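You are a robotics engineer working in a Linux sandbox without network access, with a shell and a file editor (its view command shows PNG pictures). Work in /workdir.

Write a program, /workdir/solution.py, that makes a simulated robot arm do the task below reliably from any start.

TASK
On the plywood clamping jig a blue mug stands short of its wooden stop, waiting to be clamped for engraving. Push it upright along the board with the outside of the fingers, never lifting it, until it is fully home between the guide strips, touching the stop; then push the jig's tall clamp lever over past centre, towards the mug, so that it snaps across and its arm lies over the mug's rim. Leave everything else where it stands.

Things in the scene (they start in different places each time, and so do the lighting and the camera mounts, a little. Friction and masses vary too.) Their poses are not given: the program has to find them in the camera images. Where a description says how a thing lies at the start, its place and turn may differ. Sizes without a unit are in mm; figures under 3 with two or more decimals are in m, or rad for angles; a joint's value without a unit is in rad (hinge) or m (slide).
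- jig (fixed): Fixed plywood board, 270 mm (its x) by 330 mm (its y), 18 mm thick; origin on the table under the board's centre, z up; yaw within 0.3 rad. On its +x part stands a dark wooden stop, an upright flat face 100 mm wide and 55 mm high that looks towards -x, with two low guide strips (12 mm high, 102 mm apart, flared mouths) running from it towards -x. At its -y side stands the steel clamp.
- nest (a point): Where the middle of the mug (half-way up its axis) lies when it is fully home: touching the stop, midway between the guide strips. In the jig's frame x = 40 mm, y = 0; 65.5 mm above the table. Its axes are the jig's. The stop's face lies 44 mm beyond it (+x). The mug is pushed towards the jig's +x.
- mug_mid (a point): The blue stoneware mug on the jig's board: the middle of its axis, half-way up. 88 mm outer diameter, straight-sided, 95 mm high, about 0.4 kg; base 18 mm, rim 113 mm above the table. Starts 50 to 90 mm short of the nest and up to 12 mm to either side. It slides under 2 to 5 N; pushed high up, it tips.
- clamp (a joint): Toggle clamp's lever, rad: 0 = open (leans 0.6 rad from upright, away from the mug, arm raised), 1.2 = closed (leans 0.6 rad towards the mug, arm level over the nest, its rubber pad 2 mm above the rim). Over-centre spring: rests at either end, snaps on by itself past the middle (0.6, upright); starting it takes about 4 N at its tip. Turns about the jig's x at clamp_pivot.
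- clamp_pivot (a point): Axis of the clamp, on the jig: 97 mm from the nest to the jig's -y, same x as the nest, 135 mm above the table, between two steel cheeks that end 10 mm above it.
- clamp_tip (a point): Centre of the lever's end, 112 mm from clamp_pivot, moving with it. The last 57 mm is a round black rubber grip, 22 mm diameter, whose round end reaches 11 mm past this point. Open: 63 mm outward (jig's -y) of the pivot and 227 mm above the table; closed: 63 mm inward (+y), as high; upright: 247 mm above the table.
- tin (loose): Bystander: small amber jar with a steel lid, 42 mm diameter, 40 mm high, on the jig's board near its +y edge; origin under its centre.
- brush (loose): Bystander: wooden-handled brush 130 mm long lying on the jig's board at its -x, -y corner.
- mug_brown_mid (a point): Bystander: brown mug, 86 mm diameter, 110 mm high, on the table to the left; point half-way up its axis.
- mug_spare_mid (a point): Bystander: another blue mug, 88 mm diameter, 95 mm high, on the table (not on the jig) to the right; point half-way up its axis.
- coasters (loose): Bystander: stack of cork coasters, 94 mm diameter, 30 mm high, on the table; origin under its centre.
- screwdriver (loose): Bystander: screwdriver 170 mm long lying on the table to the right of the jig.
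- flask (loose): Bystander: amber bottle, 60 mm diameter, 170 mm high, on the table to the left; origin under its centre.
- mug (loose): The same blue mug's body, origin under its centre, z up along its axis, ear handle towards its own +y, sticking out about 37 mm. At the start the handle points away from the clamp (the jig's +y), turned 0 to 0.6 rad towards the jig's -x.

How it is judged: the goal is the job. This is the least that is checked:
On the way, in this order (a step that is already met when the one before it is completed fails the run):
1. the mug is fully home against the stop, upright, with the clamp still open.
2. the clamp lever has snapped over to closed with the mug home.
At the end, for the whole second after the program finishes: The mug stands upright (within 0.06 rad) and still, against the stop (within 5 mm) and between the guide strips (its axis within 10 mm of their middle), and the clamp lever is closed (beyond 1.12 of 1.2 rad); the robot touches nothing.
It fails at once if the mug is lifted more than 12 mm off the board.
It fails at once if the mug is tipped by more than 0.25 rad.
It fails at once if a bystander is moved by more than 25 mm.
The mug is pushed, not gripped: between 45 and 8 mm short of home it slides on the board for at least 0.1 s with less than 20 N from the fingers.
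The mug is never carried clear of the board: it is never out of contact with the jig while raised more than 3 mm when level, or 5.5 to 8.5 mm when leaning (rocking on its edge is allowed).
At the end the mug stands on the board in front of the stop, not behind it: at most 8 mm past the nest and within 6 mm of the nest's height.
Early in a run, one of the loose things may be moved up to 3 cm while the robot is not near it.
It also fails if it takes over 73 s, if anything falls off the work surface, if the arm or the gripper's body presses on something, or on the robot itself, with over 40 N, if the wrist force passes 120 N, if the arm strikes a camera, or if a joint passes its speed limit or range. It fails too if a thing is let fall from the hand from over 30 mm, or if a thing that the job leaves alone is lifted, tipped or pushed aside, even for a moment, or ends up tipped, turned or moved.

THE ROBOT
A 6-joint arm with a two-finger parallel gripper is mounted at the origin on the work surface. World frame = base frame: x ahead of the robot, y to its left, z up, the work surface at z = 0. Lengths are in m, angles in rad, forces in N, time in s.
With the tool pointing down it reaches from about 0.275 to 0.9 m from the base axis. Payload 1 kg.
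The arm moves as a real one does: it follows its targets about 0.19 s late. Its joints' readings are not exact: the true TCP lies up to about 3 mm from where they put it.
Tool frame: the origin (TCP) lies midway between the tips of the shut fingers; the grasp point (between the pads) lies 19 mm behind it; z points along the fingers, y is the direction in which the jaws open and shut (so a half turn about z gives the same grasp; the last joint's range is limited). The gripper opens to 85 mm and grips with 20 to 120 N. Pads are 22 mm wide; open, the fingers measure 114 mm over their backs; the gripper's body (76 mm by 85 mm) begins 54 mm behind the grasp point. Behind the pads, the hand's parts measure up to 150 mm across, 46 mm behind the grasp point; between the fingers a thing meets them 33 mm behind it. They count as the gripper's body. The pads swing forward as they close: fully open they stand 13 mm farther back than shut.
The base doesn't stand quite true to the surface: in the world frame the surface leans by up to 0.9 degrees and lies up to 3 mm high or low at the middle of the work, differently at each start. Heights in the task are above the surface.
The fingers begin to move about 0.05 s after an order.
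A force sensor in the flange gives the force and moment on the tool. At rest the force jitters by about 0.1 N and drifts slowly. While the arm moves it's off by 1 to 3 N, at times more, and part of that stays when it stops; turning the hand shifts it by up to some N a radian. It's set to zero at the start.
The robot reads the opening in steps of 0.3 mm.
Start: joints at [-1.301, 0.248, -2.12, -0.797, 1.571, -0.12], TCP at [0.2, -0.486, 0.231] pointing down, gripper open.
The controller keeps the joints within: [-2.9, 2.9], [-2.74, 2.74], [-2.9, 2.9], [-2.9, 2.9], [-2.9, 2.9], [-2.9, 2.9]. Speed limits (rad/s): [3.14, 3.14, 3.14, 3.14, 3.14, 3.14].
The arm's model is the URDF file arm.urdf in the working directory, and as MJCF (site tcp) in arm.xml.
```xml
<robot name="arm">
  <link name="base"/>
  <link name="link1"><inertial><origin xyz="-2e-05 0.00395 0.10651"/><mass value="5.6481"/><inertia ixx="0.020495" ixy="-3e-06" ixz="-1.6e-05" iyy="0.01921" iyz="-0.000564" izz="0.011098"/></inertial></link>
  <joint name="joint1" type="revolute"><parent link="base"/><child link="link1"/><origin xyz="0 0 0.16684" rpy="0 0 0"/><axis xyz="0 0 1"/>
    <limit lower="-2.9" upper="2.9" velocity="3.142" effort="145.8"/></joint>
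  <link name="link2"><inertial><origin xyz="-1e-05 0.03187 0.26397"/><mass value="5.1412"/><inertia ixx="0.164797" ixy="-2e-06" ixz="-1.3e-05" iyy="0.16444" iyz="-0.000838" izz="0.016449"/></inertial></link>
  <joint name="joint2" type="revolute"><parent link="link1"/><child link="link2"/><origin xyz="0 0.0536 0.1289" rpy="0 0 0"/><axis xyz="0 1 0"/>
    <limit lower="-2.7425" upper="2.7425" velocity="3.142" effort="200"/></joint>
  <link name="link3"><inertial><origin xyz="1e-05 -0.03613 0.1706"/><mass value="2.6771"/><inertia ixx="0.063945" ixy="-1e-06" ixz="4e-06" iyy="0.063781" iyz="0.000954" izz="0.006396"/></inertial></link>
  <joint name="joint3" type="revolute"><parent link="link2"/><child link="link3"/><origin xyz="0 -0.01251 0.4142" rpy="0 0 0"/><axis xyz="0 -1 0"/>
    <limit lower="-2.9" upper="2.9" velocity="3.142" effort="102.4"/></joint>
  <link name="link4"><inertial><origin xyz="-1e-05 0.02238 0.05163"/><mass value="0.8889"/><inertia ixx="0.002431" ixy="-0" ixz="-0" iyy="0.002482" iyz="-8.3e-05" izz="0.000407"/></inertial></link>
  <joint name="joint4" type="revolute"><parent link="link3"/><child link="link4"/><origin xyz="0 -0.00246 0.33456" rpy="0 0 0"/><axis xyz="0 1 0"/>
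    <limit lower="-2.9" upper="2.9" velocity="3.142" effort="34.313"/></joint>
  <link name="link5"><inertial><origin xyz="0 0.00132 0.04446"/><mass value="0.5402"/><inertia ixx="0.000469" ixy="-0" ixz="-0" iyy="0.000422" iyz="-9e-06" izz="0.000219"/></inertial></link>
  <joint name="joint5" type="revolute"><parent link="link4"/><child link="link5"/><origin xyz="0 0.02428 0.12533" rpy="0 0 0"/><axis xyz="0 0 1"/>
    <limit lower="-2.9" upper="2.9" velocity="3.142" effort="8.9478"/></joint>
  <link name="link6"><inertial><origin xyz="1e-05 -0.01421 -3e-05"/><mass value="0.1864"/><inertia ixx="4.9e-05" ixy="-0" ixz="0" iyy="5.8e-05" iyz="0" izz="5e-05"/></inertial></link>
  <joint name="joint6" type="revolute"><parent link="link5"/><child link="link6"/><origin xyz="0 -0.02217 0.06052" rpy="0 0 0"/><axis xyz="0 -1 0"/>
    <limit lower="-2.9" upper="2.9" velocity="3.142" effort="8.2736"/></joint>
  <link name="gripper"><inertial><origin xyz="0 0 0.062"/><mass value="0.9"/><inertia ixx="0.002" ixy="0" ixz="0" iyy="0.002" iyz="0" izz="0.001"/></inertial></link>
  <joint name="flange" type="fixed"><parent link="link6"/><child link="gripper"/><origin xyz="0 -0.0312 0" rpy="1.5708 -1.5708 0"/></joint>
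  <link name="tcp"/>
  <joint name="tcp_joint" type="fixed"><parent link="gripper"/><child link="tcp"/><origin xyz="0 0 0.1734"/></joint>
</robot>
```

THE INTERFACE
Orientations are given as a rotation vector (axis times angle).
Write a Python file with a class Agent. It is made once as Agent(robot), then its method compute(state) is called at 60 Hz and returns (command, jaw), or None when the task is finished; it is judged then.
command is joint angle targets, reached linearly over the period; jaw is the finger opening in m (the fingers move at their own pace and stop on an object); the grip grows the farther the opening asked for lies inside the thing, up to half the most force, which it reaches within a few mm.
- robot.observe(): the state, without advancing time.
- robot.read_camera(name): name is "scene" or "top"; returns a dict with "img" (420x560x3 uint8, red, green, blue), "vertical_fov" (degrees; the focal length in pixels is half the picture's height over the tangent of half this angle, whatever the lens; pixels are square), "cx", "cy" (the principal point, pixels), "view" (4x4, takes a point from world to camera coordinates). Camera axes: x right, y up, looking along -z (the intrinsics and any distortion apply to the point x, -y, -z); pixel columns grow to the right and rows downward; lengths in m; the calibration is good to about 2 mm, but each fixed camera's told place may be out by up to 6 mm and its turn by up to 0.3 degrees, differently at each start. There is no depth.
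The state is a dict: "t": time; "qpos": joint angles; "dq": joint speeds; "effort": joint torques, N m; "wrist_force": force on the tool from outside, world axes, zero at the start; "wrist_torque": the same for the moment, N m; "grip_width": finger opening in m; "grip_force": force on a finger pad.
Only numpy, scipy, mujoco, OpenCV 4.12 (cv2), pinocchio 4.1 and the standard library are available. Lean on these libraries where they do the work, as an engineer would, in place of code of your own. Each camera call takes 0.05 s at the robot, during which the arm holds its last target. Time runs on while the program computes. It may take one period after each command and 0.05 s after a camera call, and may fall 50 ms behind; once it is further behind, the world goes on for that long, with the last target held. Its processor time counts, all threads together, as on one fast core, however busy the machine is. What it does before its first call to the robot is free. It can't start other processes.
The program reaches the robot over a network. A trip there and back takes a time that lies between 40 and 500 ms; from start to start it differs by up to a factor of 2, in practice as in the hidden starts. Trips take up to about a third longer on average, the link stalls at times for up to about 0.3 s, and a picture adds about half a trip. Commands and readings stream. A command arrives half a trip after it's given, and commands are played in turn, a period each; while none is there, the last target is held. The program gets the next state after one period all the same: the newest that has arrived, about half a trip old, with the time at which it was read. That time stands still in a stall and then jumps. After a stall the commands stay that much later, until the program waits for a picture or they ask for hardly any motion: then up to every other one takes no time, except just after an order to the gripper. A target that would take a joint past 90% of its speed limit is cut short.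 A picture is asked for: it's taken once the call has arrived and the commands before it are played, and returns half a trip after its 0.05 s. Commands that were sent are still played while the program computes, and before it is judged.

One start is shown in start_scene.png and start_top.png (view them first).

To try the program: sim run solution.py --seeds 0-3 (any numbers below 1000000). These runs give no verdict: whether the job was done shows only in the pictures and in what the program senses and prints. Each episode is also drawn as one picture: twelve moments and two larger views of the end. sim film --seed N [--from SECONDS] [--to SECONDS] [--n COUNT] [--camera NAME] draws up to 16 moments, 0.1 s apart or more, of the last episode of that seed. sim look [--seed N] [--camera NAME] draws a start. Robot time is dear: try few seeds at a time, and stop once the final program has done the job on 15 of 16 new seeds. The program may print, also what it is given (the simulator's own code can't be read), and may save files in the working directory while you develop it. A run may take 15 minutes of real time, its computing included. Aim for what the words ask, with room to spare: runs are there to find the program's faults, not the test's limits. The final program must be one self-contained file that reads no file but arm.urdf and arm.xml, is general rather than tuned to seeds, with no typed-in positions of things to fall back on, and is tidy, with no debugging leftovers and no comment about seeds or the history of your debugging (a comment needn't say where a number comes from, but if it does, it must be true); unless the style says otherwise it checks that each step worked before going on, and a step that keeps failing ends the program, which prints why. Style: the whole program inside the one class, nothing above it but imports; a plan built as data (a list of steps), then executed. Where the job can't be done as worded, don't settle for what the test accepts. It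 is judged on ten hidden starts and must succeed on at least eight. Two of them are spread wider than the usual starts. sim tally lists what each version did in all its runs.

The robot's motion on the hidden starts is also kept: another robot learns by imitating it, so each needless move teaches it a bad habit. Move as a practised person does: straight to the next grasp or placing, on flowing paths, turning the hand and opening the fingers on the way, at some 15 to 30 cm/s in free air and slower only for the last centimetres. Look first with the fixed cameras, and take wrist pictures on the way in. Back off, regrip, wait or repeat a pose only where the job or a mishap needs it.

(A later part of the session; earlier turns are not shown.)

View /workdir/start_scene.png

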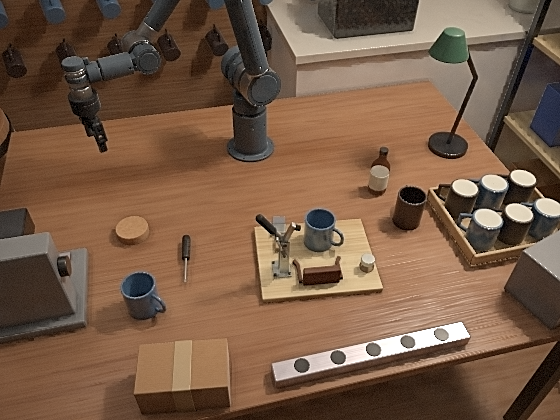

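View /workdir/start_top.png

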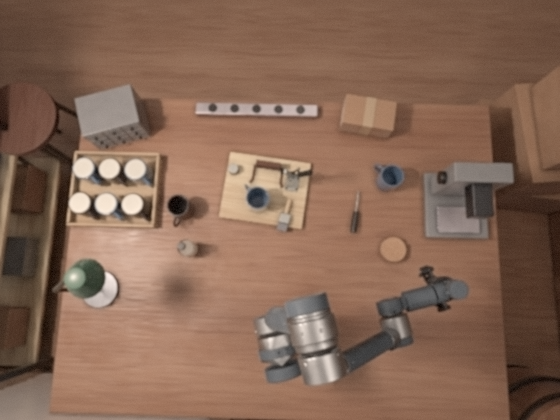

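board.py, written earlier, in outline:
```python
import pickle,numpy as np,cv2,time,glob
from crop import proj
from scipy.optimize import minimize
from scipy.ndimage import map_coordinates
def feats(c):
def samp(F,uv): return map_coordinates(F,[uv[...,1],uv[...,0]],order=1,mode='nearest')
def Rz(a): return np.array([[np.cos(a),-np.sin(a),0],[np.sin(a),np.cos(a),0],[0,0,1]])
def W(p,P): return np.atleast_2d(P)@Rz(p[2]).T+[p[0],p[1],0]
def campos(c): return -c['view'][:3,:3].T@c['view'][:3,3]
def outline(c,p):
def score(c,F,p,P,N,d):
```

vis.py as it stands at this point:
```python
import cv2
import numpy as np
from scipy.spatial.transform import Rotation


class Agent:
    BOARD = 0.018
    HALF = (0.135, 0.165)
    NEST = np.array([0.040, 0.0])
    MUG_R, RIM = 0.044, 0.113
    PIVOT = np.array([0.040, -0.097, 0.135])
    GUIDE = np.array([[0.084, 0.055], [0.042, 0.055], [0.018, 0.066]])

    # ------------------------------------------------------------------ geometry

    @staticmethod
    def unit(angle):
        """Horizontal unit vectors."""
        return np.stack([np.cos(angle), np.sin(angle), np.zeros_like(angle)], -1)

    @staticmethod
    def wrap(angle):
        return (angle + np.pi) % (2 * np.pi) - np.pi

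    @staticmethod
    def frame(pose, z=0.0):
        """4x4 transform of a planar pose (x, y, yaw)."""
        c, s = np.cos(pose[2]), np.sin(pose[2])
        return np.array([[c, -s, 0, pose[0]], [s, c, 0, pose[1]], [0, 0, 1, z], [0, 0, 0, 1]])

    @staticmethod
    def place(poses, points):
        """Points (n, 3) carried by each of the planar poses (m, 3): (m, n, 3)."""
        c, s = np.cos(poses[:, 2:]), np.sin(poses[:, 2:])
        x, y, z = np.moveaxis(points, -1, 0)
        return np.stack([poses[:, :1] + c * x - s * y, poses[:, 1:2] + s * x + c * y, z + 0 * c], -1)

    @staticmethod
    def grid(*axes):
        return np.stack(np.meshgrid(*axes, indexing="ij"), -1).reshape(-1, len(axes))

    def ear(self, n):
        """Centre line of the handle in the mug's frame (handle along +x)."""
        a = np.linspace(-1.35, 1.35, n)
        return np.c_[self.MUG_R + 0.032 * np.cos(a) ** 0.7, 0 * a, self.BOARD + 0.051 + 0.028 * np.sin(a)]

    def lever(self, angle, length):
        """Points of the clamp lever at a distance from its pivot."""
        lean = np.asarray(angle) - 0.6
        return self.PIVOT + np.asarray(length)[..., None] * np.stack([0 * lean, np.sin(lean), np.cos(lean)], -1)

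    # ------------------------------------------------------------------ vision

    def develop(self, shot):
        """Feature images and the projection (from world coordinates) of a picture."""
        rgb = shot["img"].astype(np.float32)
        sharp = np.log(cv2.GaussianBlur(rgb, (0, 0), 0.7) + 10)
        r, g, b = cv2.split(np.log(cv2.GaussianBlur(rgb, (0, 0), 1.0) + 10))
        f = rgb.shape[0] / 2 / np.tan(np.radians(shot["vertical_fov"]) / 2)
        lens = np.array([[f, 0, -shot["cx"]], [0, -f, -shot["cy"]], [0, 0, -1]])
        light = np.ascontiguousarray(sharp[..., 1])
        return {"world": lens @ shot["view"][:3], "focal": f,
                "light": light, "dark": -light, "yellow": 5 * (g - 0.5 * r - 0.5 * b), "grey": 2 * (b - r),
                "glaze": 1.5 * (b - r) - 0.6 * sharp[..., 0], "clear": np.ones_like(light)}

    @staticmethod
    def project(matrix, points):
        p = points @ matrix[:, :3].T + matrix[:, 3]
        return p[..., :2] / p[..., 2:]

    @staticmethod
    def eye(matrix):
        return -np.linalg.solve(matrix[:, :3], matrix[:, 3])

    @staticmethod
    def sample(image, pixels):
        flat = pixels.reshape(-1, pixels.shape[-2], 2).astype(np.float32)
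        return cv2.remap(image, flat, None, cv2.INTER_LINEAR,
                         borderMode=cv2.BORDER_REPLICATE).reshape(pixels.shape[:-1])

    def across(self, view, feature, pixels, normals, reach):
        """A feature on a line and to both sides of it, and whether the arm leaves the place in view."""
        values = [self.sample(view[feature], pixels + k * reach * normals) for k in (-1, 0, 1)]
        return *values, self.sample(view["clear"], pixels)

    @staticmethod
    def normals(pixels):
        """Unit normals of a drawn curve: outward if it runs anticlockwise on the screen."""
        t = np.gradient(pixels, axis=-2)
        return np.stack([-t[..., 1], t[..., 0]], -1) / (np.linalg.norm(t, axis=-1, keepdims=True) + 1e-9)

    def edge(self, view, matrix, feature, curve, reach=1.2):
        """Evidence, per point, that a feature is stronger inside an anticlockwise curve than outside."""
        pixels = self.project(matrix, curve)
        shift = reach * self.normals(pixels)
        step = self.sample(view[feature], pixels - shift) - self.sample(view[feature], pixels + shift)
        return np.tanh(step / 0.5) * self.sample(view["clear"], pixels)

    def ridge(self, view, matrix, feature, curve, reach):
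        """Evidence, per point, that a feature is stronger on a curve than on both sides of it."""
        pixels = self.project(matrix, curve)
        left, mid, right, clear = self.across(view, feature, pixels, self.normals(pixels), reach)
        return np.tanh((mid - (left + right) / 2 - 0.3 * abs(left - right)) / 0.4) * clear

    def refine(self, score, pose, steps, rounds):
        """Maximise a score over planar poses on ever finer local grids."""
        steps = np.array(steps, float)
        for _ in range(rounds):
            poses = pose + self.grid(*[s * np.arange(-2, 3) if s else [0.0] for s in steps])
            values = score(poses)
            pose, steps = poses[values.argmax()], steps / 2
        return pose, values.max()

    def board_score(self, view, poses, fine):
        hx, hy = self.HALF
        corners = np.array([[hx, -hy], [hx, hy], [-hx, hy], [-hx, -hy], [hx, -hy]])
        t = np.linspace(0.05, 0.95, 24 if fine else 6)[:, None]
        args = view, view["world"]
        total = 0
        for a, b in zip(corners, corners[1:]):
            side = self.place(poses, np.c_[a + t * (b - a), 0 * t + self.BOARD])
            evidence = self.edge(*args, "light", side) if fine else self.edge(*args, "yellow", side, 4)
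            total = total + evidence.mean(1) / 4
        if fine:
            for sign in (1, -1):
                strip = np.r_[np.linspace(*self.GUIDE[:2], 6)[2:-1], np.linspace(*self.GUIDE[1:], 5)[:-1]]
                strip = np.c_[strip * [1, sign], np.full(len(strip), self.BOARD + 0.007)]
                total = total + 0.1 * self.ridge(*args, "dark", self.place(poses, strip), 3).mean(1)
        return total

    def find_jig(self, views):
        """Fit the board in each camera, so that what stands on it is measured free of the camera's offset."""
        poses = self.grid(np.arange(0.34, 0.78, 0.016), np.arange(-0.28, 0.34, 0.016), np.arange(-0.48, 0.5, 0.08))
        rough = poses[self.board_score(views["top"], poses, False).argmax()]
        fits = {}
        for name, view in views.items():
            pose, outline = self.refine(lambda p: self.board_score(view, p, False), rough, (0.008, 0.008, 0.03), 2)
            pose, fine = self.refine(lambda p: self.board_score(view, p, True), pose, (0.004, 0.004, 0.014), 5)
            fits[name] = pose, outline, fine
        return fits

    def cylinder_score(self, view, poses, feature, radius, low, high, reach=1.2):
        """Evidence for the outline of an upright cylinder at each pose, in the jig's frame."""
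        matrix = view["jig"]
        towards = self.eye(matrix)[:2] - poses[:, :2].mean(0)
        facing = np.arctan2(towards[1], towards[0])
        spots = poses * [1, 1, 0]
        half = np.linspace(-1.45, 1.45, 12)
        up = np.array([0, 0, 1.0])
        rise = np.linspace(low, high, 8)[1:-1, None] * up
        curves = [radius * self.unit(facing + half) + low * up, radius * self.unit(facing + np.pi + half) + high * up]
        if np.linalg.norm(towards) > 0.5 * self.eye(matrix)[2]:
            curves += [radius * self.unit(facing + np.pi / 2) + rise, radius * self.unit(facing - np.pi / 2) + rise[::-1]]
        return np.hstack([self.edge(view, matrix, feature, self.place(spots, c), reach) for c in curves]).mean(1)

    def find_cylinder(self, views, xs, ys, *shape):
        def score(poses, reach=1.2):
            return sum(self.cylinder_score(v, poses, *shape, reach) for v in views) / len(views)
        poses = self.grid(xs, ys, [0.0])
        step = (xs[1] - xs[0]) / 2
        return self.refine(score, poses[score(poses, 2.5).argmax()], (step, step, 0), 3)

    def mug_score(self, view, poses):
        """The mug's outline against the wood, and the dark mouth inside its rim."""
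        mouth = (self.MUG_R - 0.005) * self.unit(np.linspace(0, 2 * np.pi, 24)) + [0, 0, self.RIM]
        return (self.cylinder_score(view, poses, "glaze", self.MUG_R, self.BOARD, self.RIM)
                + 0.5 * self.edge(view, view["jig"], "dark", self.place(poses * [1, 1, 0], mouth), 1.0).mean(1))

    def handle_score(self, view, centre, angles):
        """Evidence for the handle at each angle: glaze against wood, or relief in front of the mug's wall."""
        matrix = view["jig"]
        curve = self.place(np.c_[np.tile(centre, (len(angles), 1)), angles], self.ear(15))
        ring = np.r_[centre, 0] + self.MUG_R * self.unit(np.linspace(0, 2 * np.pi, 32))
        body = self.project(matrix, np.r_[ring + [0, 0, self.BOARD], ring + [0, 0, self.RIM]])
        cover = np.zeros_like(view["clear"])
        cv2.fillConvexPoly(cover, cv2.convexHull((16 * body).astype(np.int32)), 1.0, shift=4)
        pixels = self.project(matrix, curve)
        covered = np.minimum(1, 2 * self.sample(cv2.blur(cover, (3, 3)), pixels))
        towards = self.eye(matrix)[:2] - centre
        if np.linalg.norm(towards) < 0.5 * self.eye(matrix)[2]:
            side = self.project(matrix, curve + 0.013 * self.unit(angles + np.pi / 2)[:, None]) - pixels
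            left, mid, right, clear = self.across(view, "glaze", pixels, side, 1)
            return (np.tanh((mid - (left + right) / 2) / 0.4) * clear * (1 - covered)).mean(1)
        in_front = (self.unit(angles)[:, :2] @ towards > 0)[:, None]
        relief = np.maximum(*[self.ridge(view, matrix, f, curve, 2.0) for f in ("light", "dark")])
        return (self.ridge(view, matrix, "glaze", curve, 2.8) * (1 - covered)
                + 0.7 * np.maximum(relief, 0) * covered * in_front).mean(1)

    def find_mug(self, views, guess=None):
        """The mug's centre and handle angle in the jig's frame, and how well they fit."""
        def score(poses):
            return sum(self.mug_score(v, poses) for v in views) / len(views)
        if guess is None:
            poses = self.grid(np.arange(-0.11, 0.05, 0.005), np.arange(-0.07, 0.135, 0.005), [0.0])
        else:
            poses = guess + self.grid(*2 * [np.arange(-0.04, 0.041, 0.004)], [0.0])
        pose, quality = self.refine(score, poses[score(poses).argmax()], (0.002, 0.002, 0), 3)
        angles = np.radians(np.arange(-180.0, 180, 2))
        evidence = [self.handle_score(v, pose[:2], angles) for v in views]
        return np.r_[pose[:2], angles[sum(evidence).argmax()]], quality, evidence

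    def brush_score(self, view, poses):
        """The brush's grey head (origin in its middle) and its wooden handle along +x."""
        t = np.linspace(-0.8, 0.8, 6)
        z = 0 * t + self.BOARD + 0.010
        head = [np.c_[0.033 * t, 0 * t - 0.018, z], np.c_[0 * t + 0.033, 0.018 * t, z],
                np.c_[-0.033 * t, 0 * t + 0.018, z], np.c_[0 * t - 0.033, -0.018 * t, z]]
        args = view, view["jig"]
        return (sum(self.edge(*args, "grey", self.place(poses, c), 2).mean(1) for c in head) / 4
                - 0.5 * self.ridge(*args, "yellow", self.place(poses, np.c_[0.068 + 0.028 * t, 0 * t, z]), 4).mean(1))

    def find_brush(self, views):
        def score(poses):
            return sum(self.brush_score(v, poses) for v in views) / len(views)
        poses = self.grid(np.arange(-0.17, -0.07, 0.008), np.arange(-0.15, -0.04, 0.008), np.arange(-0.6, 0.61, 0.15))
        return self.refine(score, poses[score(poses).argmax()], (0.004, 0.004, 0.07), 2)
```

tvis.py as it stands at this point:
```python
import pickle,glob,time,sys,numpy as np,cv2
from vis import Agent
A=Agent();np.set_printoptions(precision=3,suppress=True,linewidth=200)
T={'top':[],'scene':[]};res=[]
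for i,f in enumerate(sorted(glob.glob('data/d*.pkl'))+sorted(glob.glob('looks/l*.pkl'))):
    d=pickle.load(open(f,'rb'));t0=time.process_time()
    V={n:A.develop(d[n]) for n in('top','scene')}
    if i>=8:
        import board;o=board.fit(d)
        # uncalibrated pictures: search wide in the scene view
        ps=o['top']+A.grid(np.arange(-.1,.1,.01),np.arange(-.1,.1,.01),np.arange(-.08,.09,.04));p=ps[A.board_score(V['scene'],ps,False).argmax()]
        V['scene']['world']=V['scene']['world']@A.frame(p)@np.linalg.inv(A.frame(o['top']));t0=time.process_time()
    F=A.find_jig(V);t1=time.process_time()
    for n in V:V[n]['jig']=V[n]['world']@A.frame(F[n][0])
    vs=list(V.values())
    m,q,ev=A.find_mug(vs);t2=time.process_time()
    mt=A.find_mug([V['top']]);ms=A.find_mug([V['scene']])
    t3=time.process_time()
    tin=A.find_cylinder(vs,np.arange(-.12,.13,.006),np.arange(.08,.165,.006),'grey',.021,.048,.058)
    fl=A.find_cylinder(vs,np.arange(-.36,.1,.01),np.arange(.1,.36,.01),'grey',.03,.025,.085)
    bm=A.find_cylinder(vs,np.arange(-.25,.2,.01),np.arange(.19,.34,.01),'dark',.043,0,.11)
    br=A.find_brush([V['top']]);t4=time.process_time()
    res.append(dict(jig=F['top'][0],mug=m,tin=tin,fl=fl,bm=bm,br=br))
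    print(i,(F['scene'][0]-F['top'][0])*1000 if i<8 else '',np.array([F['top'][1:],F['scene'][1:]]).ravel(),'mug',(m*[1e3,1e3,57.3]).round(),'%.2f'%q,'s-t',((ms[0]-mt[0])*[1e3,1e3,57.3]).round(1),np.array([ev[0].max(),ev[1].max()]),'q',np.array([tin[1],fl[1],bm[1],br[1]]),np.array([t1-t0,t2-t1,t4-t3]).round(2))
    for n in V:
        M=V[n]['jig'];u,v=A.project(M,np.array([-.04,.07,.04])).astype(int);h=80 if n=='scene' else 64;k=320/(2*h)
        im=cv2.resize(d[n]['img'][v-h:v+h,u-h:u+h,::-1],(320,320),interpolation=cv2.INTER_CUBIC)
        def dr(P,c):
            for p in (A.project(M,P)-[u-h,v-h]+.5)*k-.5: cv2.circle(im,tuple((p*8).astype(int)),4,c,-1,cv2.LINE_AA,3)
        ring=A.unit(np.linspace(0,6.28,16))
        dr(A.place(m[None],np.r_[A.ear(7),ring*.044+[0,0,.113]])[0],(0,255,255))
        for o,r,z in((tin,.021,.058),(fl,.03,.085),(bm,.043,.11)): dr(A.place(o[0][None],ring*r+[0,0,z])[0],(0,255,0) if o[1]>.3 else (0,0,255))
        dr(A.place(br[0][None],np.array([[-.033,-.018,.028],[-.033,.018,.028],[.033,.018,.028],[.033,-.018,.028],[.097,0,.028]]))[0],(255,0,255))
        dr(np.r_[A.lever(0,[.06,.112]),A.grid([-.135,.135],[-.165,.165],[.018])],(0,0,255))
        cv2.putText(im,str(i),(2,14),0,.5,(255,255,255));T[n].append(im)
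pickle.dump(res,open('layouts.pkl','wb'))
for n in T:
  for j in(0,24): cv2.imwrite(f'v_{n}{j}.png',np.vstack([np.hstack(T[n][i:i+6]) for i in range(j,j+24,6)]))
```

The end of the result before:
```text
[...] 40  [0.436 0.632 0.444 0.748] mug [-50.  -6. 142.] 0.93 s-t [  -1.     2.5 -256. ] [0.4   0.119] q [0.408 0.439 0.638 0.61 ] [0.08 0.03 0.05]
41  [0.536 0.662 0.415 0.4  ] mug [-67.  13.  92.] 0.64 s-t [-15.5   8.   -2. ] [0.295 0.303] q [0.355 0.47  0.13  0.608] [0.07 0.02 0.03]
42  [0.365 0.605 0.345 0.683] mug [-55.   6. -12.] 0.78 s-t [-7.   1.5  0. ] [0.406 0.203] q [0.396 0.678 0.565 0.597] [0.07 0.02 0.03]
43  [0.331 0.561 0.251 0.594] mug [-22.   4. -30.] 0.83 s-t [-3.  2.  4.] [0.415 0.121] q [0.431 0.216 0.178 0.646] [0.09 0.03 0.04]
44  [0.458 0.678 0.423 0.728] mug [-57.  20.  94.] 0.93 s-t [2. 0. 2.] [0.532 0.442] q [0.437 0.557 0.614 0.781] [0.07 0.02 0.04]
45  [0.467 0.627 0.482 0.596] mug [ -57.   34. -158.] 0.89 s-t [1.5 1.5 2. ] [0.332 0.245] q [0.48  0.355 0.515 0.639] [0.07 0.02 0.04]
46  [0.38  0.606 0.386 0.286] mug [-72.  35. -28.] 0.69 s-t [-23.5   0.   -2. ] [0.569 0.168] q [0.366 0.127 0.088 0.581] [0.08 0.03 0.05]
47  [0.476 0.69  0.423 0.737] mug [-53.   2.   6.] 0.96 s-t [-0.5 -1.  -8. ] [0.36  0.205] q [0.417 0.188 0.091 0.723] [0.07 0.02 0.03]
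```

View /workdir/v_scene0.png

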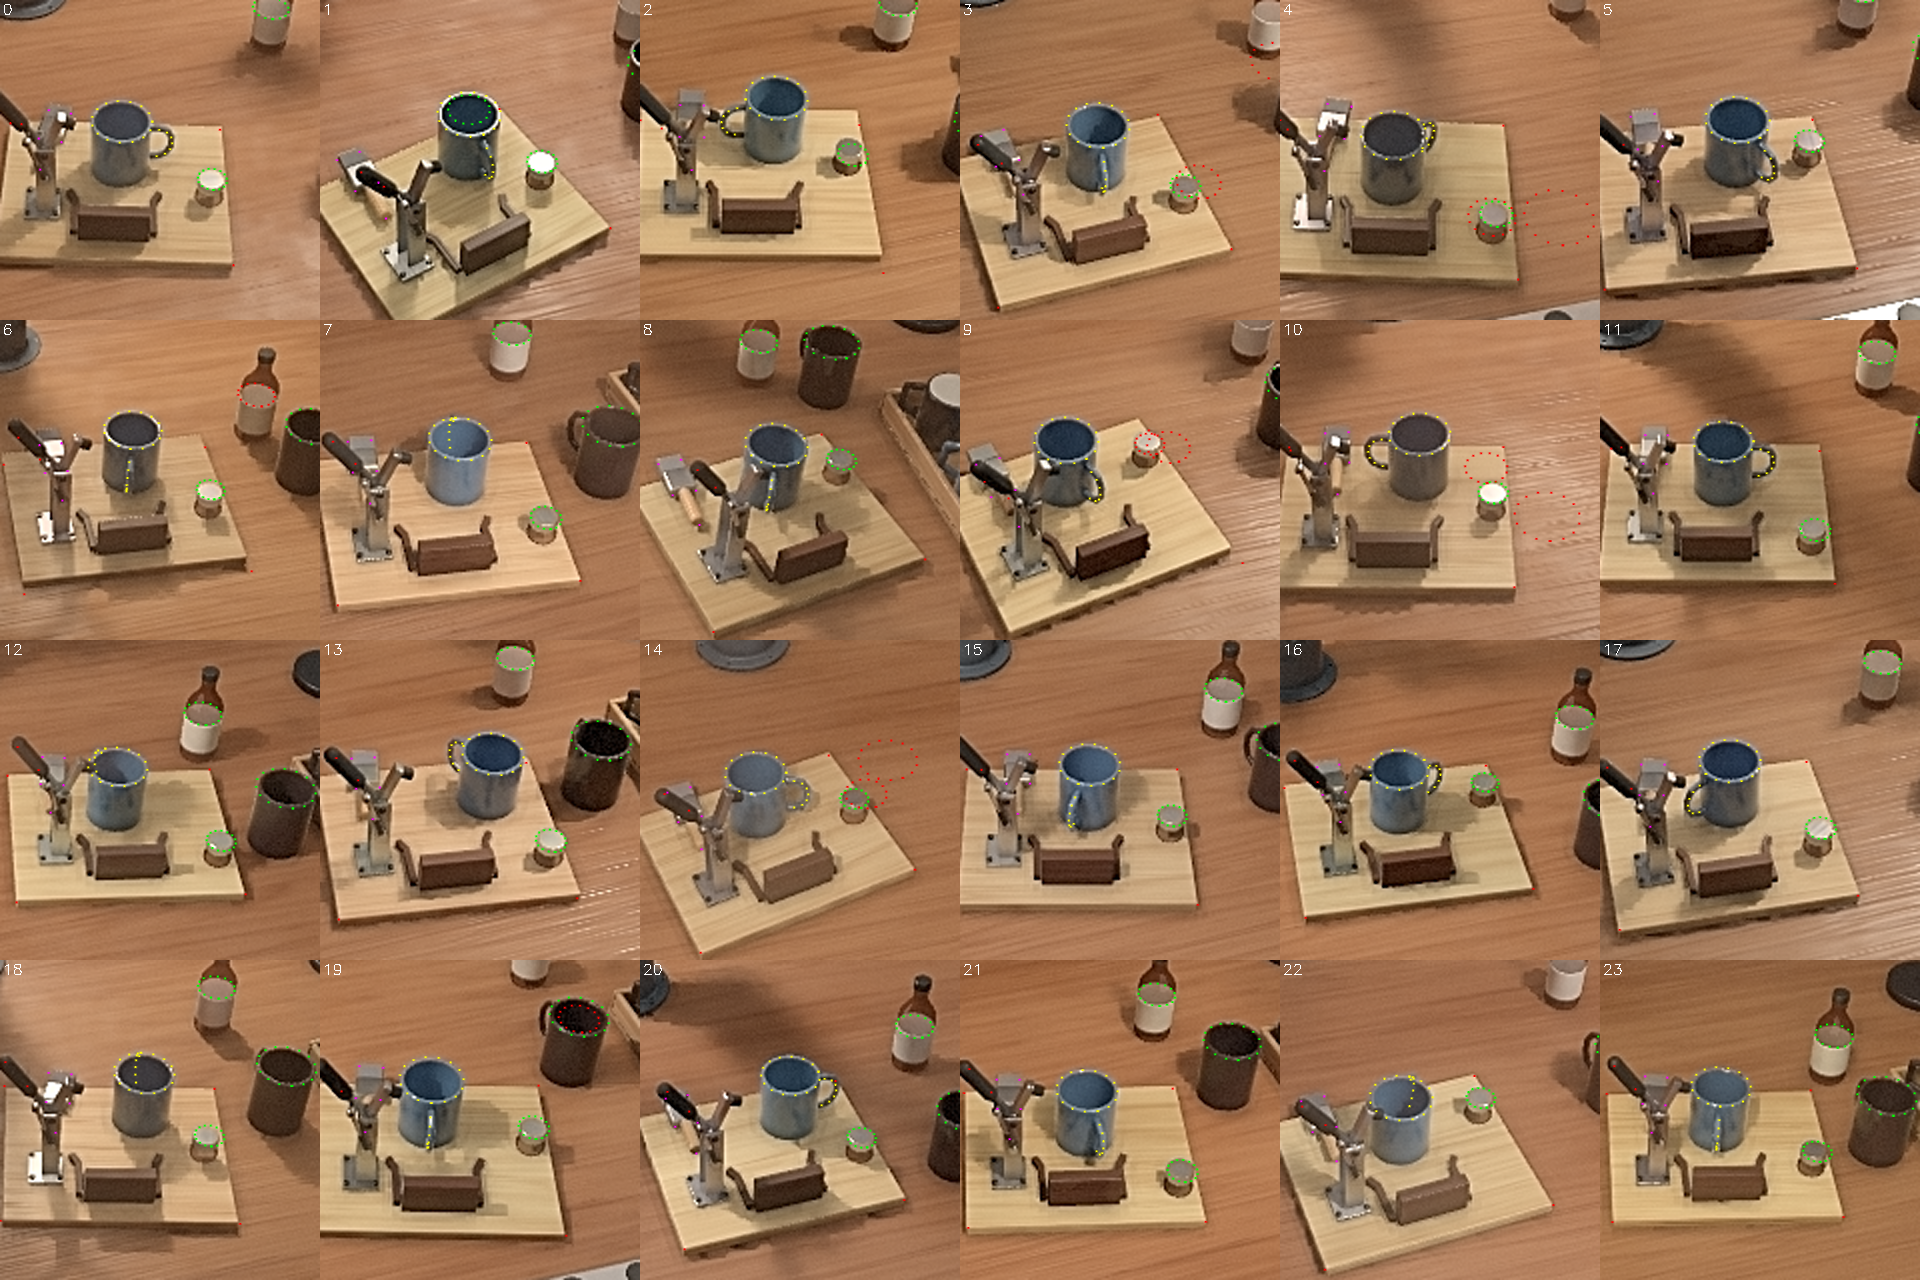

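```bash
cd /workdir; python - <<'E'
s=open('vis.py').read()
a=s.index("        total = 0\n        for a, b in zip(corners"); b=s.index("    def find_jig")
s=s[:a]+'''        eye = self.eye(view["world"])[:2] - poses[:, :2].mean(0)
        total = 0
        for a, b in zip(corners, corners[1:]):
            side = np.c_[a + t * (b - a), 0 * t + self.BOARD]
            if fine:
                total = total + self.edge(*args, "light", self.place(poses, side)).mean(1) / 4
            else:
                side[:, 2] *= eye @ (a + b) < 0.5 * np.linalg.norm(eye) * np.linalg.norm(a + b)
                total = total + self.edge(*args, "yellow", self.place(poses, side), 4).mean(1) / 4
        if fine:
            for sign in (1, -1):
                strip = np.r_[np.linspace(*self.GUIDE[:2], 6)[2:-1], np.linspace(*self.GUIDE[1:], 5)[:-1]]
                strip = np.c_[strip * [1, sign], np.full(len(strip), self.BOARD + 0.007)]
                total = total + 0.1 * self.ridge(*args, "dark", self.place(poses, strip), 3).mean(1)
        return total

'''+s[b:]
open('vis.py','w').write(s)
E
cat > tb.py <<'E'
import pickle,glob,numpy as np,cv2,os
from vis import Agent
import board
A=Agent();np.set_printoptions(precision=1,suppress=True,linewidth=200)
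def load(i):
    f=(sorted(glob.glob('data/d*.pkl'))[:8]+sorted(glob.glob('looks/l*.pkl')))[i]
    d=pickle.load(open(f,'rb'))
    if i>=8 and 'fixed' not in d:
        V={n:A.develop(d[n]) for n in('top','scene')}
        o=board.fit(d);ps=o['top']+A.grid(np.arange(-.1,.1,.01),np.arange(-.1,.1,.01),np.arange(-.08,.09,.04));p=ps[A.board_score(V['scene'],ps,False).argmax()]
        d['scene']['view']=d['scene']['view']@A.frame(p)@np.linalg.inv(A.frame(o['top']));d['fixed']=1;pickle.dump(d,open(f,'wb'))
    return d
if __name__=='__main__':
  R=[];S={'top':[],'scene':[]};prof=[]
  for i in range(48):
    d=load(i);V={n:A.develop(d[n]) for n in('top','scene')}
    F=A.find_jig(V)
    for n in V:V[n]['jig']=V[n]['world']@A.frame(F[n][0])
    m=A.find_mug(list(V.values()))[0];r=[]
    ring=lambda R:R*A.unit(np.linspace(0,2*np.pi,32))+[0,0,.113]
    for v in V.values():
        for fn in(lambda p:A.cylinder_score(v,p,'glaze',.044,.018,.113),lambda p:A.edge(v,v['jig'],'dark',A.place(p,ring(.039)),1).mean(1),lambda p:A.ridge(v,v['jig'],'light',A.place(p,ring(.042)),1.6).mean(1)):
            r.append(A.refine(fn,m*[1,1,0],(.003,.003,0),4)[0][:2])
    r=np.array(r)*1000;r-=r[5];R.append(r.ravel())
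    print(i,(F['scene'][0]-F['top'][0])*1000,'%.2f %.2f'%(F['top'][2],F['scene'][2]),r.ravel()[:10])
    gx,gy=np.meshgrid(np.arange(.15,0,-.00025),np.arange(.1,-.14,-.00025),indexing='ij')
    for n in V:
        uv=A.project(V[n]['jig'],np.dstack([gx,gy,0*gx+(.03 if n=='top' else .073)])).astype(np.float32)
        S[n].append(cv2.remap(d[n]['img'],uv,None,cv2.INTER_CUBIC)[...,::-1])
    xs=np.arange(.06,.11,.0005);l=A.sample(V['scene']['light'],A.project(V['scene']['jig'],A.grid(xs,[-.02,0,.02],[.073])).reshape(-1,3,2)).mean(1);prof.append(xs[np.gradient(l)[:70].argmin()]*1000)
  print(np.mean(R,0),np.std(R,0));print(np.array(prof))
  I=[]
  for n in S:
    m=np.mean(S[n],0).astype(np.uint8).copy()
    for x in range(0,150,10): cv2.line(m,(0,600-4*x),(20 if x%20 else 999,600-4*x),(255,255,255));cv2.putText(m,str(x),(0,600-4*x),0,.4,(0,0,0))
    for y in range(-140,100,20): cv2.line(m,(400-4*y,0),(400-4*y,680),(255,255,255));cv2.putText(m,str(y),(400-4*y,12),0,.4,(0,0,0))
    I.append(m)
  cv2.imwrite('rect.png',np.hstack(I))
E
python tb.py
```

View /workdir/rect.png

```text
0 [-6.   4.2 10.7] 0.70 0.59 [ 6.  -4.5  4.1  1.1  3.4  0.8  1.1  0.8 -0.4 -0.4]
1 [ 15.  -11.   -7.5] 0.66 0.69 [ 0.  -5.2  1.9 -1.5  0.8  0.8  2.3 -5.6 -0.4 -0.4]
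2 [-14.7 -25.5  15.9] 0.70 0.25 [ 11.2 -11.3  10.1   9.  -11.3   8.6  -1.5  -0.8   0.    0. ]
3 [4.2 1.  2.6] 0.63 0.74 [-6.  -3.8 -1.1  0.8 -1.1  0.4 -2.2 -1.1  0.   0. ]
4 [ 2.5 -1.3 10.4] 0.61 0.54 [-1.1  4.9  4.1  1.9  5.6  1.5  1.5  4.9 -0.   0. ]
5 [ 2.2 -4.   9. ] 0.66 0.73 [ 1.1 -4.9  3.8 -0.8  4.1 -0.4  0.8 -0.8  0.  -0.4]
6 [-1.5 -0.5 -6.1] 0.50 0.66 [11.2 -0.4  5.6  1.9  3.8  1.9  1.5  0.8 -0.4 -0.4]
7 [-11.5   8.    1.6] 0.63 0.71 [-6.  -3.4  3.4 -1.5  3.4 -1.9 -1.9 -0.8  0.   0. ]
8 [  0.5   0.  -11.4] 0.57 0.64 [-0.4 -1.1  3.  -2.2  1.9 -4.5 -1.1  2.2  0.   0.4]
9 [ -3.    5.5 -53.9] 0.73 0.82 [-1.9 -4.5  0.4 -0.8  0.4 -0.  -2.2 -2.3  0.4 -0.4]
10 [ 0.8  1.8 21. ] 0.59 0.56 [ 4.9 -5.6  5.6  0.4  2.6  1.1  3.8 -2.6  0.4 -0.4]
11 [ -1.8   4.5 -14.1] 0.66 0.69 [ 0.4  3.4  1.1  0.8 -0.8 -1.9 -2.6  2.6 -0.4 -0.8]
12 [0.3 5.3 7.9] 0.70 0.87 [-3.8  0.   1.1 -1.1  1.9 -2.6 -2.3  1.5  0.4  0.4]
13 [ -4.8 -10.8 -10. ] 0.65 0.58 [ 3.4 -7.5  7.1 -1.1  8.6  0.   1.1  1.1  0.   0. ]
14 [-0.  5.  0.] 0.66 0.62 [-1.9  4.5  2.2  0.4  4.1  0.8 -5.3  3.4  0.4  0.4]
15 [  2.7   4.  -37.2] 0.59 0.75 [-1.5  2.3  2.6  1.9  5.6  1.1 -1.1  1.1  0.   0. ]
16 [-2.2  2.8  0.9] 0.66 0.80 [ 1.5  7.1  5.6 -1.9  4.1 -2.6 -1.1 -0.8  0.4  0.4]
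17 [-2.5 -1.5 10.5] 0.60 0.62 [ 7.9 -7.9  6.  -1.1  6.   0.   1.5  0.  -0.4  0. ]
18 [ 1.   4.5 15. ] 0.65 0.62 [-4.1 -0.8 -2.2  1.1 -4.1 -1.1  0.4  2.2 -0.8  0. ]
19 [13.  -3.5  1.7] 0.65 0.85 [-3.8 -0.7  0.8  0.4  0.8 -1.9 -2.2  0.   0.   0.4]
20 [-3.5 -1.5  0.9] 0.67 0.69 [12.8 10.1  7.9 -2.6  6.7 -4.5 -1.1  0.   0.4 -0.4]
21 [ 0.3  1.  25.6] 0.51 0.65 [-2.6 -5.6  2.6 -3.   2.6 -1.9 -2.2 -0.4 -0.4 -0.4]
22 [  5.5   4.5 -10.5] 0.64 0.65 [-7.5 -1.1  1.1 -1.5  1.9 -1.9 -4.5 -3.  -0.4 -0.7]
23 [ -5.2  -1.  -10.8] 0.69 0.79 [-4.1  0.8  1.9  3.   2.6  4.9 -3.   0.4 -0.8  0.8]
24 [ -0.7 -17.  -60. ] 0.67 0.27 [ 11.2 -12.   -0.8 -12.   10.5  10.5   0.    1.5  -0.4   0. ]
25 [ 1.2 -3.3 10. ] 0.53 0.70 [-4.1 -0.4  1.5  0.4  2.2  1.5 -3.   1.5  0.4  0. ]
26 [  2.3   2.5 -57.1] 0.57 0.61 [ 2.3 -1.1  0.4 -0.4 -1.9  1.1  1.5 -1.5  0.   0.4]
27 [-1.5  4.2 -0.1] 0.53 0.61 [-7.9 -3.8 -1.1 -2.3  0.4 -2.3 -4.5 -0.4 -0.7 -0.4]
28 [  4.5  -1.5 -22. ] 0.68 0.68 [-3.8 -2.2  5.3  0.   5.6  0.4 -4.1  1.1 -0.4  0.4]
29 [ 1.2  1.  -6.4] 0.66 0.74 [-3.8  0.  -0.4  3.  -0.4  2.6 -3.   0.4  0.8  0. ]
30 [  0.   -2.5 -16.5] 0.64 0.78 [-2.6  2.3  0.8  0.   1.9 -1.9 -0.4  1.9  0.8  0.4]
31 [-2.2  6.8 -0.8] 0.69 0.73 [ 1.5 -1.1  5.6  0.8  4.5  0.8  2.3  2.6 -0.4  0. ]
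32 [ 0.5 -1.  25.4] 0.57 0.71 [-4.1 -2.6 -4.1  4.5 -2.6  5.2 -1.1 -0.8  0.4  0.4]
33 [  6.    3.5 -12.3] 0.61 0.63 [-2.3 -3.  -2.6  1.1 -3.4  2.2 -0.8  1.5  0.   0. ]
34 [-8.  -4.3 32.6] 0.57 0.65 [-1.5  3.   3.8 -0.8  4.5 -1.1 -4.1  1.9  0.4  0. ]
35 [-3.  -0.8 -8. ] 0.52 0.62 [ 5.6  3.   3.4  1.5  1.5  1.5  1.9 -0.4  0.   0.8]
36 [ -2.2  -0.5 -15.7] 0.54 0.66 [-4.5 -2.2  0.4 -3.   0.4 -2.6 -4.1  1.1 -0.4  0. ]
37 [ -3.3   8.5 -32.4] 0.61 0.68 [-3.  -6.4 -1.5  0.8 -1.5  1.1 -0.4 -3.   0.   0. ]
38 [ 3.2 -4.   6.1] 0.66 0.66 [ 0.4 -1.1  6.4 -0.8  7.1  0.4 -1.1 -1.5  1.9 -1.1]
39 [ -2.5  -4.5 -18.5] 0.65 0.49 [ 3.   1.9  5.6 -1.1  7.9 -1.5  2.6  4.1  0.   1.1]
40 [13.3 -5.3  3.4] 0.63 0.75 [-1.5 -2.6  1.9 -1.9  3.   2.3 -1.1  1.1  0.   0.4]
41 [  8.    7.5 -41. ] 0.66 0.38 [ 7.5 -6.  13.5 -7.5 13.5 -6.8  0.4 -1.5  0.4 -0.4]
42 [ 6.  -0.8 15. ] 0.60 0.68 [ 2.6 -2.3  9.4 -0.8 10.5  0.  -0.4  0.   0.4  0.4]
43 [ -1.5   6.5 -52.9] 0.56 0.60 [11.6 -9.4  1.9 -2.2  0.8 -1.1  1.5 -1.9 -0.4 -1.5]
44 [-8.3  8.5 10.5] 0.68 0.73 [-4.1 -3.7 -0.8 -1.1 -1.5 -0.7 -5.6 -3.   0.  -0.7]
45 [ 2.5  4.3 30.8] 0.63 0.60 [-4.5 -3.8  0.8  0.  -1.1  2.6 -2.6 -5.6  0.4  0.4]
46 [-2.5  2.5 18.5] 0.61 0.51 [11.6 -4.5  0.4  0.  -0.8  0.   6.8  0.8  0.4  0.4]
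47 [-1.8  1.7  2.6] 0.69 0.74 [-1.5 -2.3  0.8  1.1  0.8  1.5 -1.5 -1.1  0.  -0.4]
[ 0.5 -2.   2.7 -0.4  2.4  0.3 -0.9  0.   0.  -0.   0.   0. ] [5.5 4.3 3.5 2.9 4.2 2.9 2.5 2.1 0.5 0.5 0.  0. ]
[85.  85.5 85.5 84.  85.5 84.5 84.  83.5 85.5 87.  83.  84.5 83.5 83.5 85.5 82.5 84.5 84.  84.  84.  84.  85.  85.  82.5 86.  86.  84.5 83.5 85.5 85.  83.5 86.  83.5 83.  85.5 84.5 82.5 84.5 82.5
 84.  84.5 79.5 80.  88.5 84.5 77.5 90.5 82. ]
```

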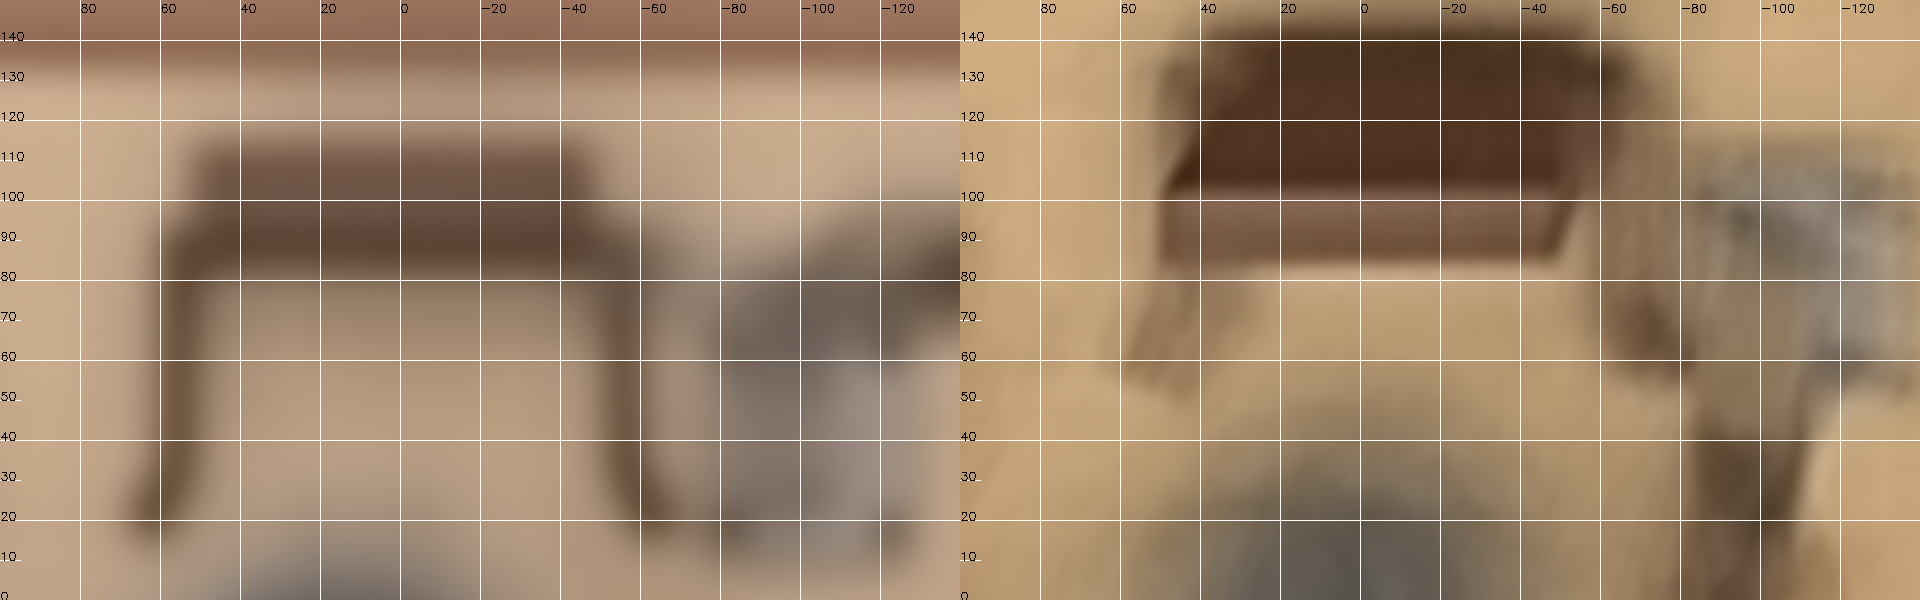

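```bash
cd /workdir; python - <<'E'
s=open('vis.py').read()
s=s.replace("[[0.084, 0.055], [0.042, 0.055], [0.018, 0.066]])","[[0.084, 0.055], [0.036, 0.055], [0.016, 0.064]])\n    STOP = np.array([[0.084, -0.050, 0.018], [0.102, 0.050, 0.073]])")
s=s.replace('''"light": light, "dark": -light, "yellow": 5 * (g - 0.5 * r - 0.5 * b), "grey": 2 * (b - r),''','''"light": light, "dark": -light, "yellow": yellow, "plywood": 0.7 * (light + yellow), "grey": 2 * (b - r),''')
s=s.replace('''        return {"world"''','''        yellow = 5 * (g - 0.5 * r - 0.5 * b)
        return {"world"''')
s=s.replace('''self.edge(*args, "light", self.place(poses, side))''','''self.edge(*args, "plywood", self.place(poses, side))''')
s=s.replace("24 if fine else 6","14 if fine else 6")
s=s.replace('''self.place(poses, strip), 3).mean(1)
''','''self.place(poses, strip), 3).mean(1)
            if eye[0] > 0:
                (x0, y0, z0), (x1, y1, z1) = self.STOP
                for a, b in (([x0, y1, z1], [x0, y0, z1]), ([x1, y0, z0], [x1, y1, z0])):
                    total = total + 0.15 * self.edge(*args, "dark", self.place(poses, np.linspace(a, b, 8)[1:-1])).mean(1)
                grip = self.lever(np.zeros(5), np.linspace(0.065, 0.112, 5))
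                total = total + 0.1 * self.ridge(*args, "dark", self.place(poses, grip), 5).mean(1)
''')
a=s.index("        rough = poses[");b=s.index("    def cylinder_score")
s=s[:a]+'''        top = views["top"]
        pose = poses[self.board_score(top, poses, False).argmax()]
        pose, _ = self.refine(lambda p: self.board_score(top, p, False), pose, (0.006, 0.006, 0.03), 2)
        fits = {}
        for name, span, step in (("top", 0.009, 0.003), ("scene", 0.03, 0.003)):
            shifts = np.arange(-span, span + 1e-6, step)
            poses = pose + self.grid(shifts, shifts, [-0.015, 0, 0.015])
            pose = poses[self.board_score(views[name], poses, True).argmax()]
            pose, quality = self.refine(lambda p: self.board_score(views[name], p, True), pose, (0.0015, 0.0015, 0.008), 3)
            fits[name] = pose, 0, quality
        return fits

'''+s[b:]
a=s.index('        """The mug\'s outline');b=s.index("    def handle_score")
s=s[:a]+'''        """The mug's outline against the wood, its bright rim and the dark mouth inside that."""
        ring = self.unit(np.linspace(0, 2 * np.pi, 24))
        mouth, rim = (self.place(poses * [1, 1, 0], (self.MUG_R - d) * ring + [0, 0, self.RIM]) for d in (0.005, 0.002))
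        return (0.6 * self.cylinder_score(view, poses, "glaze", self.MUG_R, self.BOARD, self.RIM)
                + 0.5 * self.edge(view, view["jig"], "dark", mouth, 1.0).mean(1)
                + 0.5 * self.ridge(view, view["jig"], "light", rim, 1.6).mean(1))

'''+s[b:]
open('vis.py','w').write(s)
E
python tb.py | cut -c1-110
```

```text
0 [-5.2  3.4 17. ] 0.65 0.83 [ 7.1 -5.6  4.9  0.4  4.5 -0.4  1.9  1.1 -0.4 -0.4]
1 [ 15.4 -10.9  -9. ] 0.66 0.96 [ 0.8 -5.2  3.  -1.5  1.5  0.   3.4 -6.4  0.  -0.4]
2 [-9.   4.1 11. ] 0.63 0.99 [-1.5 -8.6  1.9  0.4  2.6  0.4 -1.5 -0.8  0.   0. ]
3 [ 4.5  0.7 14. ] 0.58 0.94 [-5.6 -4.5 -1.5 -0.4 -1.9 -0.8 -2.6 -0.8  0.4 -0.4]
4 [ 2.6 -1.1  6. ] 0.60 0.79 [-1.5  5.2  4.5  1.9  6.   2.2  1.5  4.9  0.4  0. ]
5 [ 1.9 -4.5 11. ] 0.61 0.98 [ 0.8 -4.9  3.4 -1.5  3.4 -1.5  0.8 -0.8  0.   0. ]
6 [-1.1 -1.5 -8. ] 0.45 0.78 [11.6 -0.8  5.2  1.1  3.8  0.8  1.5  1.1 -0.4  0. ]
7 [-12.    7.5  -4. ] 0.58 0.95 [-6.  -3.8  3.4 -2.2  3.  -1.5 -2.6 -0.4  0.4  0. ]
8 [  0.4  -0.4 -13. ] 0.54 0.85 [ 0.8 -0.8  3.  -3.   1.5 -5.2 -1.5  1.9  0.   0.4]
9 [ -1.1   5.6 -43. ] 0.67 1.07 [-1.5 -5.2  1.9 -0.8  1.9 -0.4 -2.6 -2.3  0.  -0.4]
10 [ 1.9  1.9 11. ] 0.57 0.76 [ 6.4 -4.9  7.1  1.1  4.1  1.9  3.  -2.2  0.4 -0.4]
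11 [ 0.   3.7 -6. ] 0.61 0.94 [ 1.9  3.   3.   0.8  1.5 -3.  -3.   2.6 -0.4 -0.4]
12 [-0.4  6.   2. ] 0.66 1.09 [-4.1  0.4  0.4  0.   1.1 -1.9 -2.3  1.5  0.4 -0. ]
13 [ -4.9 -11.6  -6. ] 0.59 0.88 [ 2.6 -8.6  7.1 -1.9  8.6 -0.8  0.8  1.5 -0.4  0.4]
14 [ 0.4  3.7 11. ] 0.61 0.82 [-2.2  2.6  2.3 -1.1  3.8 -1.5 -5.2  3.7  0.   0.4]
15 [  1.5   4.1 -39. ] 0.57 1.01 [-2.6  1.5  2.2  1.9  4.1  1.1 -1.1  1.1  0.4  0. ]
16 [-2.3  2.6  0. ] 0.65 1.09 [ 1.9  6.4  5.3 -2.2  3.8 -3.  -0.4 -1.1  0.4  0. ]
17 [-1.9 -3.   4. ] 0.57 0.84 [ 9.4 -9.   6.7 -2.2  7.1 -0.8  1.9  0.  -0.4  0. ]
18 [ 0.8  4.1 15. ] 0.59 0.90 [-4.9 -1.1 -2.6  0.8 -4.5 -1.1  0.   2.6 -0.4  0.4]
19 [12.8 -3.4  0. ] 0.65 1.12 [-4.5  1.5  0.   0.4  0.8 -1.9 -2.2  0.   0.   0.8]
20 [-4.5 -1.9 13. ] 0.66 0.99 [12.  10.5  6.  -4.1  5.2 -5.6 -1.5  0.4  0.4 -0.4]
21 [ 1.1  0.4 31. ] 0.53 0.93 [-2.6 -7.5  3.4 -3.   3.4 -2.6 -1.9  0.  -0.4 -0.4]
22 [  5.2   4.5 -13. ] 0.64 0.89 [-7.9 -1.1  0.8 -1.5  1.1 -1.9 -4.1 -3.4 -0.8 -1.1]
23 [ -5.6  -1.1 -11. ] 0.64 1.01 [-3.4  0.8  1.5  2.3  2.6  4.5 -3.  -0.4 -0.4  0.4]
24 [  1.5  12.4 -43. ] 0.62 1.02 [ 4.1 -9.8  4.5 -3.8  3.4 -2.6 -0.4  1.1 -0.4  0. ]
25 [ 1.5 -3.4  8. ] 0.51 0.95 [-4.1  0.   1.5  0.4  2.2  1.9 -2.6  1.5  0.   0. ]
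26 [  3.    1.9 -43. ] 0.49 0.69 [ 2.3 -3.   0.8 -1.9 -1.5 -0.8  1.5 -1.5  0.   0. ]
27 [ -3.    4.9 -15. ] 0.54 0.92 [-9.  -1.9 -1.9 -1.1 -1.1 -1.1 -4.1  0.  -0.8  0. ]
28 [  4.9  -1.5 -19. ] 0.64 0.89 [-3.4 -1.9  5.6 -0.8  6.   0.  -4.1  0.8  0.   0. ]
29 [ 0.4  1.1 -8. ] 0.60 0.97 [-4.1  0.4 -1.1  3.4 -1.5  2.6 -3.   0.8  0.8  0.4]
30 [-0.7 -3.  -7. ] 0.61 1.03 [-3.8  1.5 -0.4 -0.4  0.8 -2.2 -0.8  1.9  0.4  0.8]
31 [-1.5  6.4 -4. ] 0.64 0.97 [ 2.2 -1.5  6.8  0.8  6.4  0.8  2.2  2.6 -0.4  0. ]
32 [-0.4 -1.1 15. ] 0.55 0.92 [-3.8 -1.9 -4.1  4.9 -2.6  5.6 -1.1 -0.4  0.   0.4]
33 [ 7.1  1.9 10. ] 0.59 0.69 [-1.1 -4.9 -1.5 -0.4 -2.2  0.4 -0.8  1.9  0.   0. ]
34 [-7.9 -4.1 35. ] 0.54 0.88 [-1.9  2.3  3.8 -0.8  4.1 -1.5 -3.4  1.1  0.4 -0.4]
35 [-3.4 -1.5  2. ] 0.50 0.88 [4.5 1.9 2.6 0.4 0.8 0.8 1.9 0.  0.  0.4]
36 [ -2.3  -0.4 -19. ] 0.52 0.92 [-4.5 -2.2  0.4 -2.6  0.4 -2.2 -4.1  1.1 -0.4  0. ]
37 [ -3.4   8.6 -39. ] 0.51 0.83 [-3.4 -5.6 -1.9  1.1 -1.9  1.1 -0.4 -3.4  0.4 -0.4]
38 [ 2.6 -4.5  8. ] 0.66 0.90 [-0.4 -1.1  5.3 -1.1  6.4 -1.1 -1.5 -1.1  1.9 -0.8]
39 [ -1.1  -5.6 -11. ] 0.62 0.73 [ 4.9  0.4  7.5 -3.4  8.3 -4.1  3.   3.   0.4  0.4]
40 [12.8 -5.3  6. ] 0.60 1.06 [-3.4 -3.   1.1 -1.9  2.6  1.5 -0.4  0.8 -0.4  0. ]
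41 [  4.5   7.5 -39. ] 0.66 0.71 [ 4.1 -5.6 10.5 -7.1 12.  -6.   0.4 -1.5  0.8 -0.4]
42 [ 2.6 -1.1 21. ] 0.59 0.93 [-1.5 -2.6  5.6 -1.1  7.1 -0.7 -0.8  0.4  0.4  0.4]
43 [ -0.4   6.  -43. ] 0.53 0.68 [ 12.  -10.5   2.6  -3.    1.5  -1.5   1.5  -1.9  -0.4  -1.1]
44 [-8.3  9.   8. ] 0.62 0.99 [-4.1 -3.  -0.8 -0.8 -1.9 -0.8 -5.6 -3.4 -0.4 -0.8]
45 [ 2.2  3.  39. ] 0.61 0.82 [-4.9 -4.5  0.4 -1.9 -1.1  0.4 -2.6 -5.6  0.4  0. ]
46 [-1.9  1.9 16. ] 0.57 0.59 [11.6 -6.   1.1 -0.8  0.  -0.4  6.8  0.8  0.   0.4]
47 [-1.5  1.5 11. ] 0.67 0.94 [-1.1 -2.2  1.1  1.1  1.1  1.1 -1.1 -0.8  0.4  0. ]
[-0.  -2.2  2.5 -0.7  2.5 -0.7 -0.8  0.   0.  -0.   0.   0. ] [5.2 4.2 3.1 2.  3.3 2.2 2.5 2.2 0.5 0.4 0.  0. 
[84.  84.5 86.  83.5 84.5 84.  83.5 84.  84.5 83.5 83.5 83.5 83.5 83.5 84.  84.5 85.  83.  83.  84.  84.  82.5
 83.5 84.  82.  82.5 86.5 85.  78.  89.  82. ]
```

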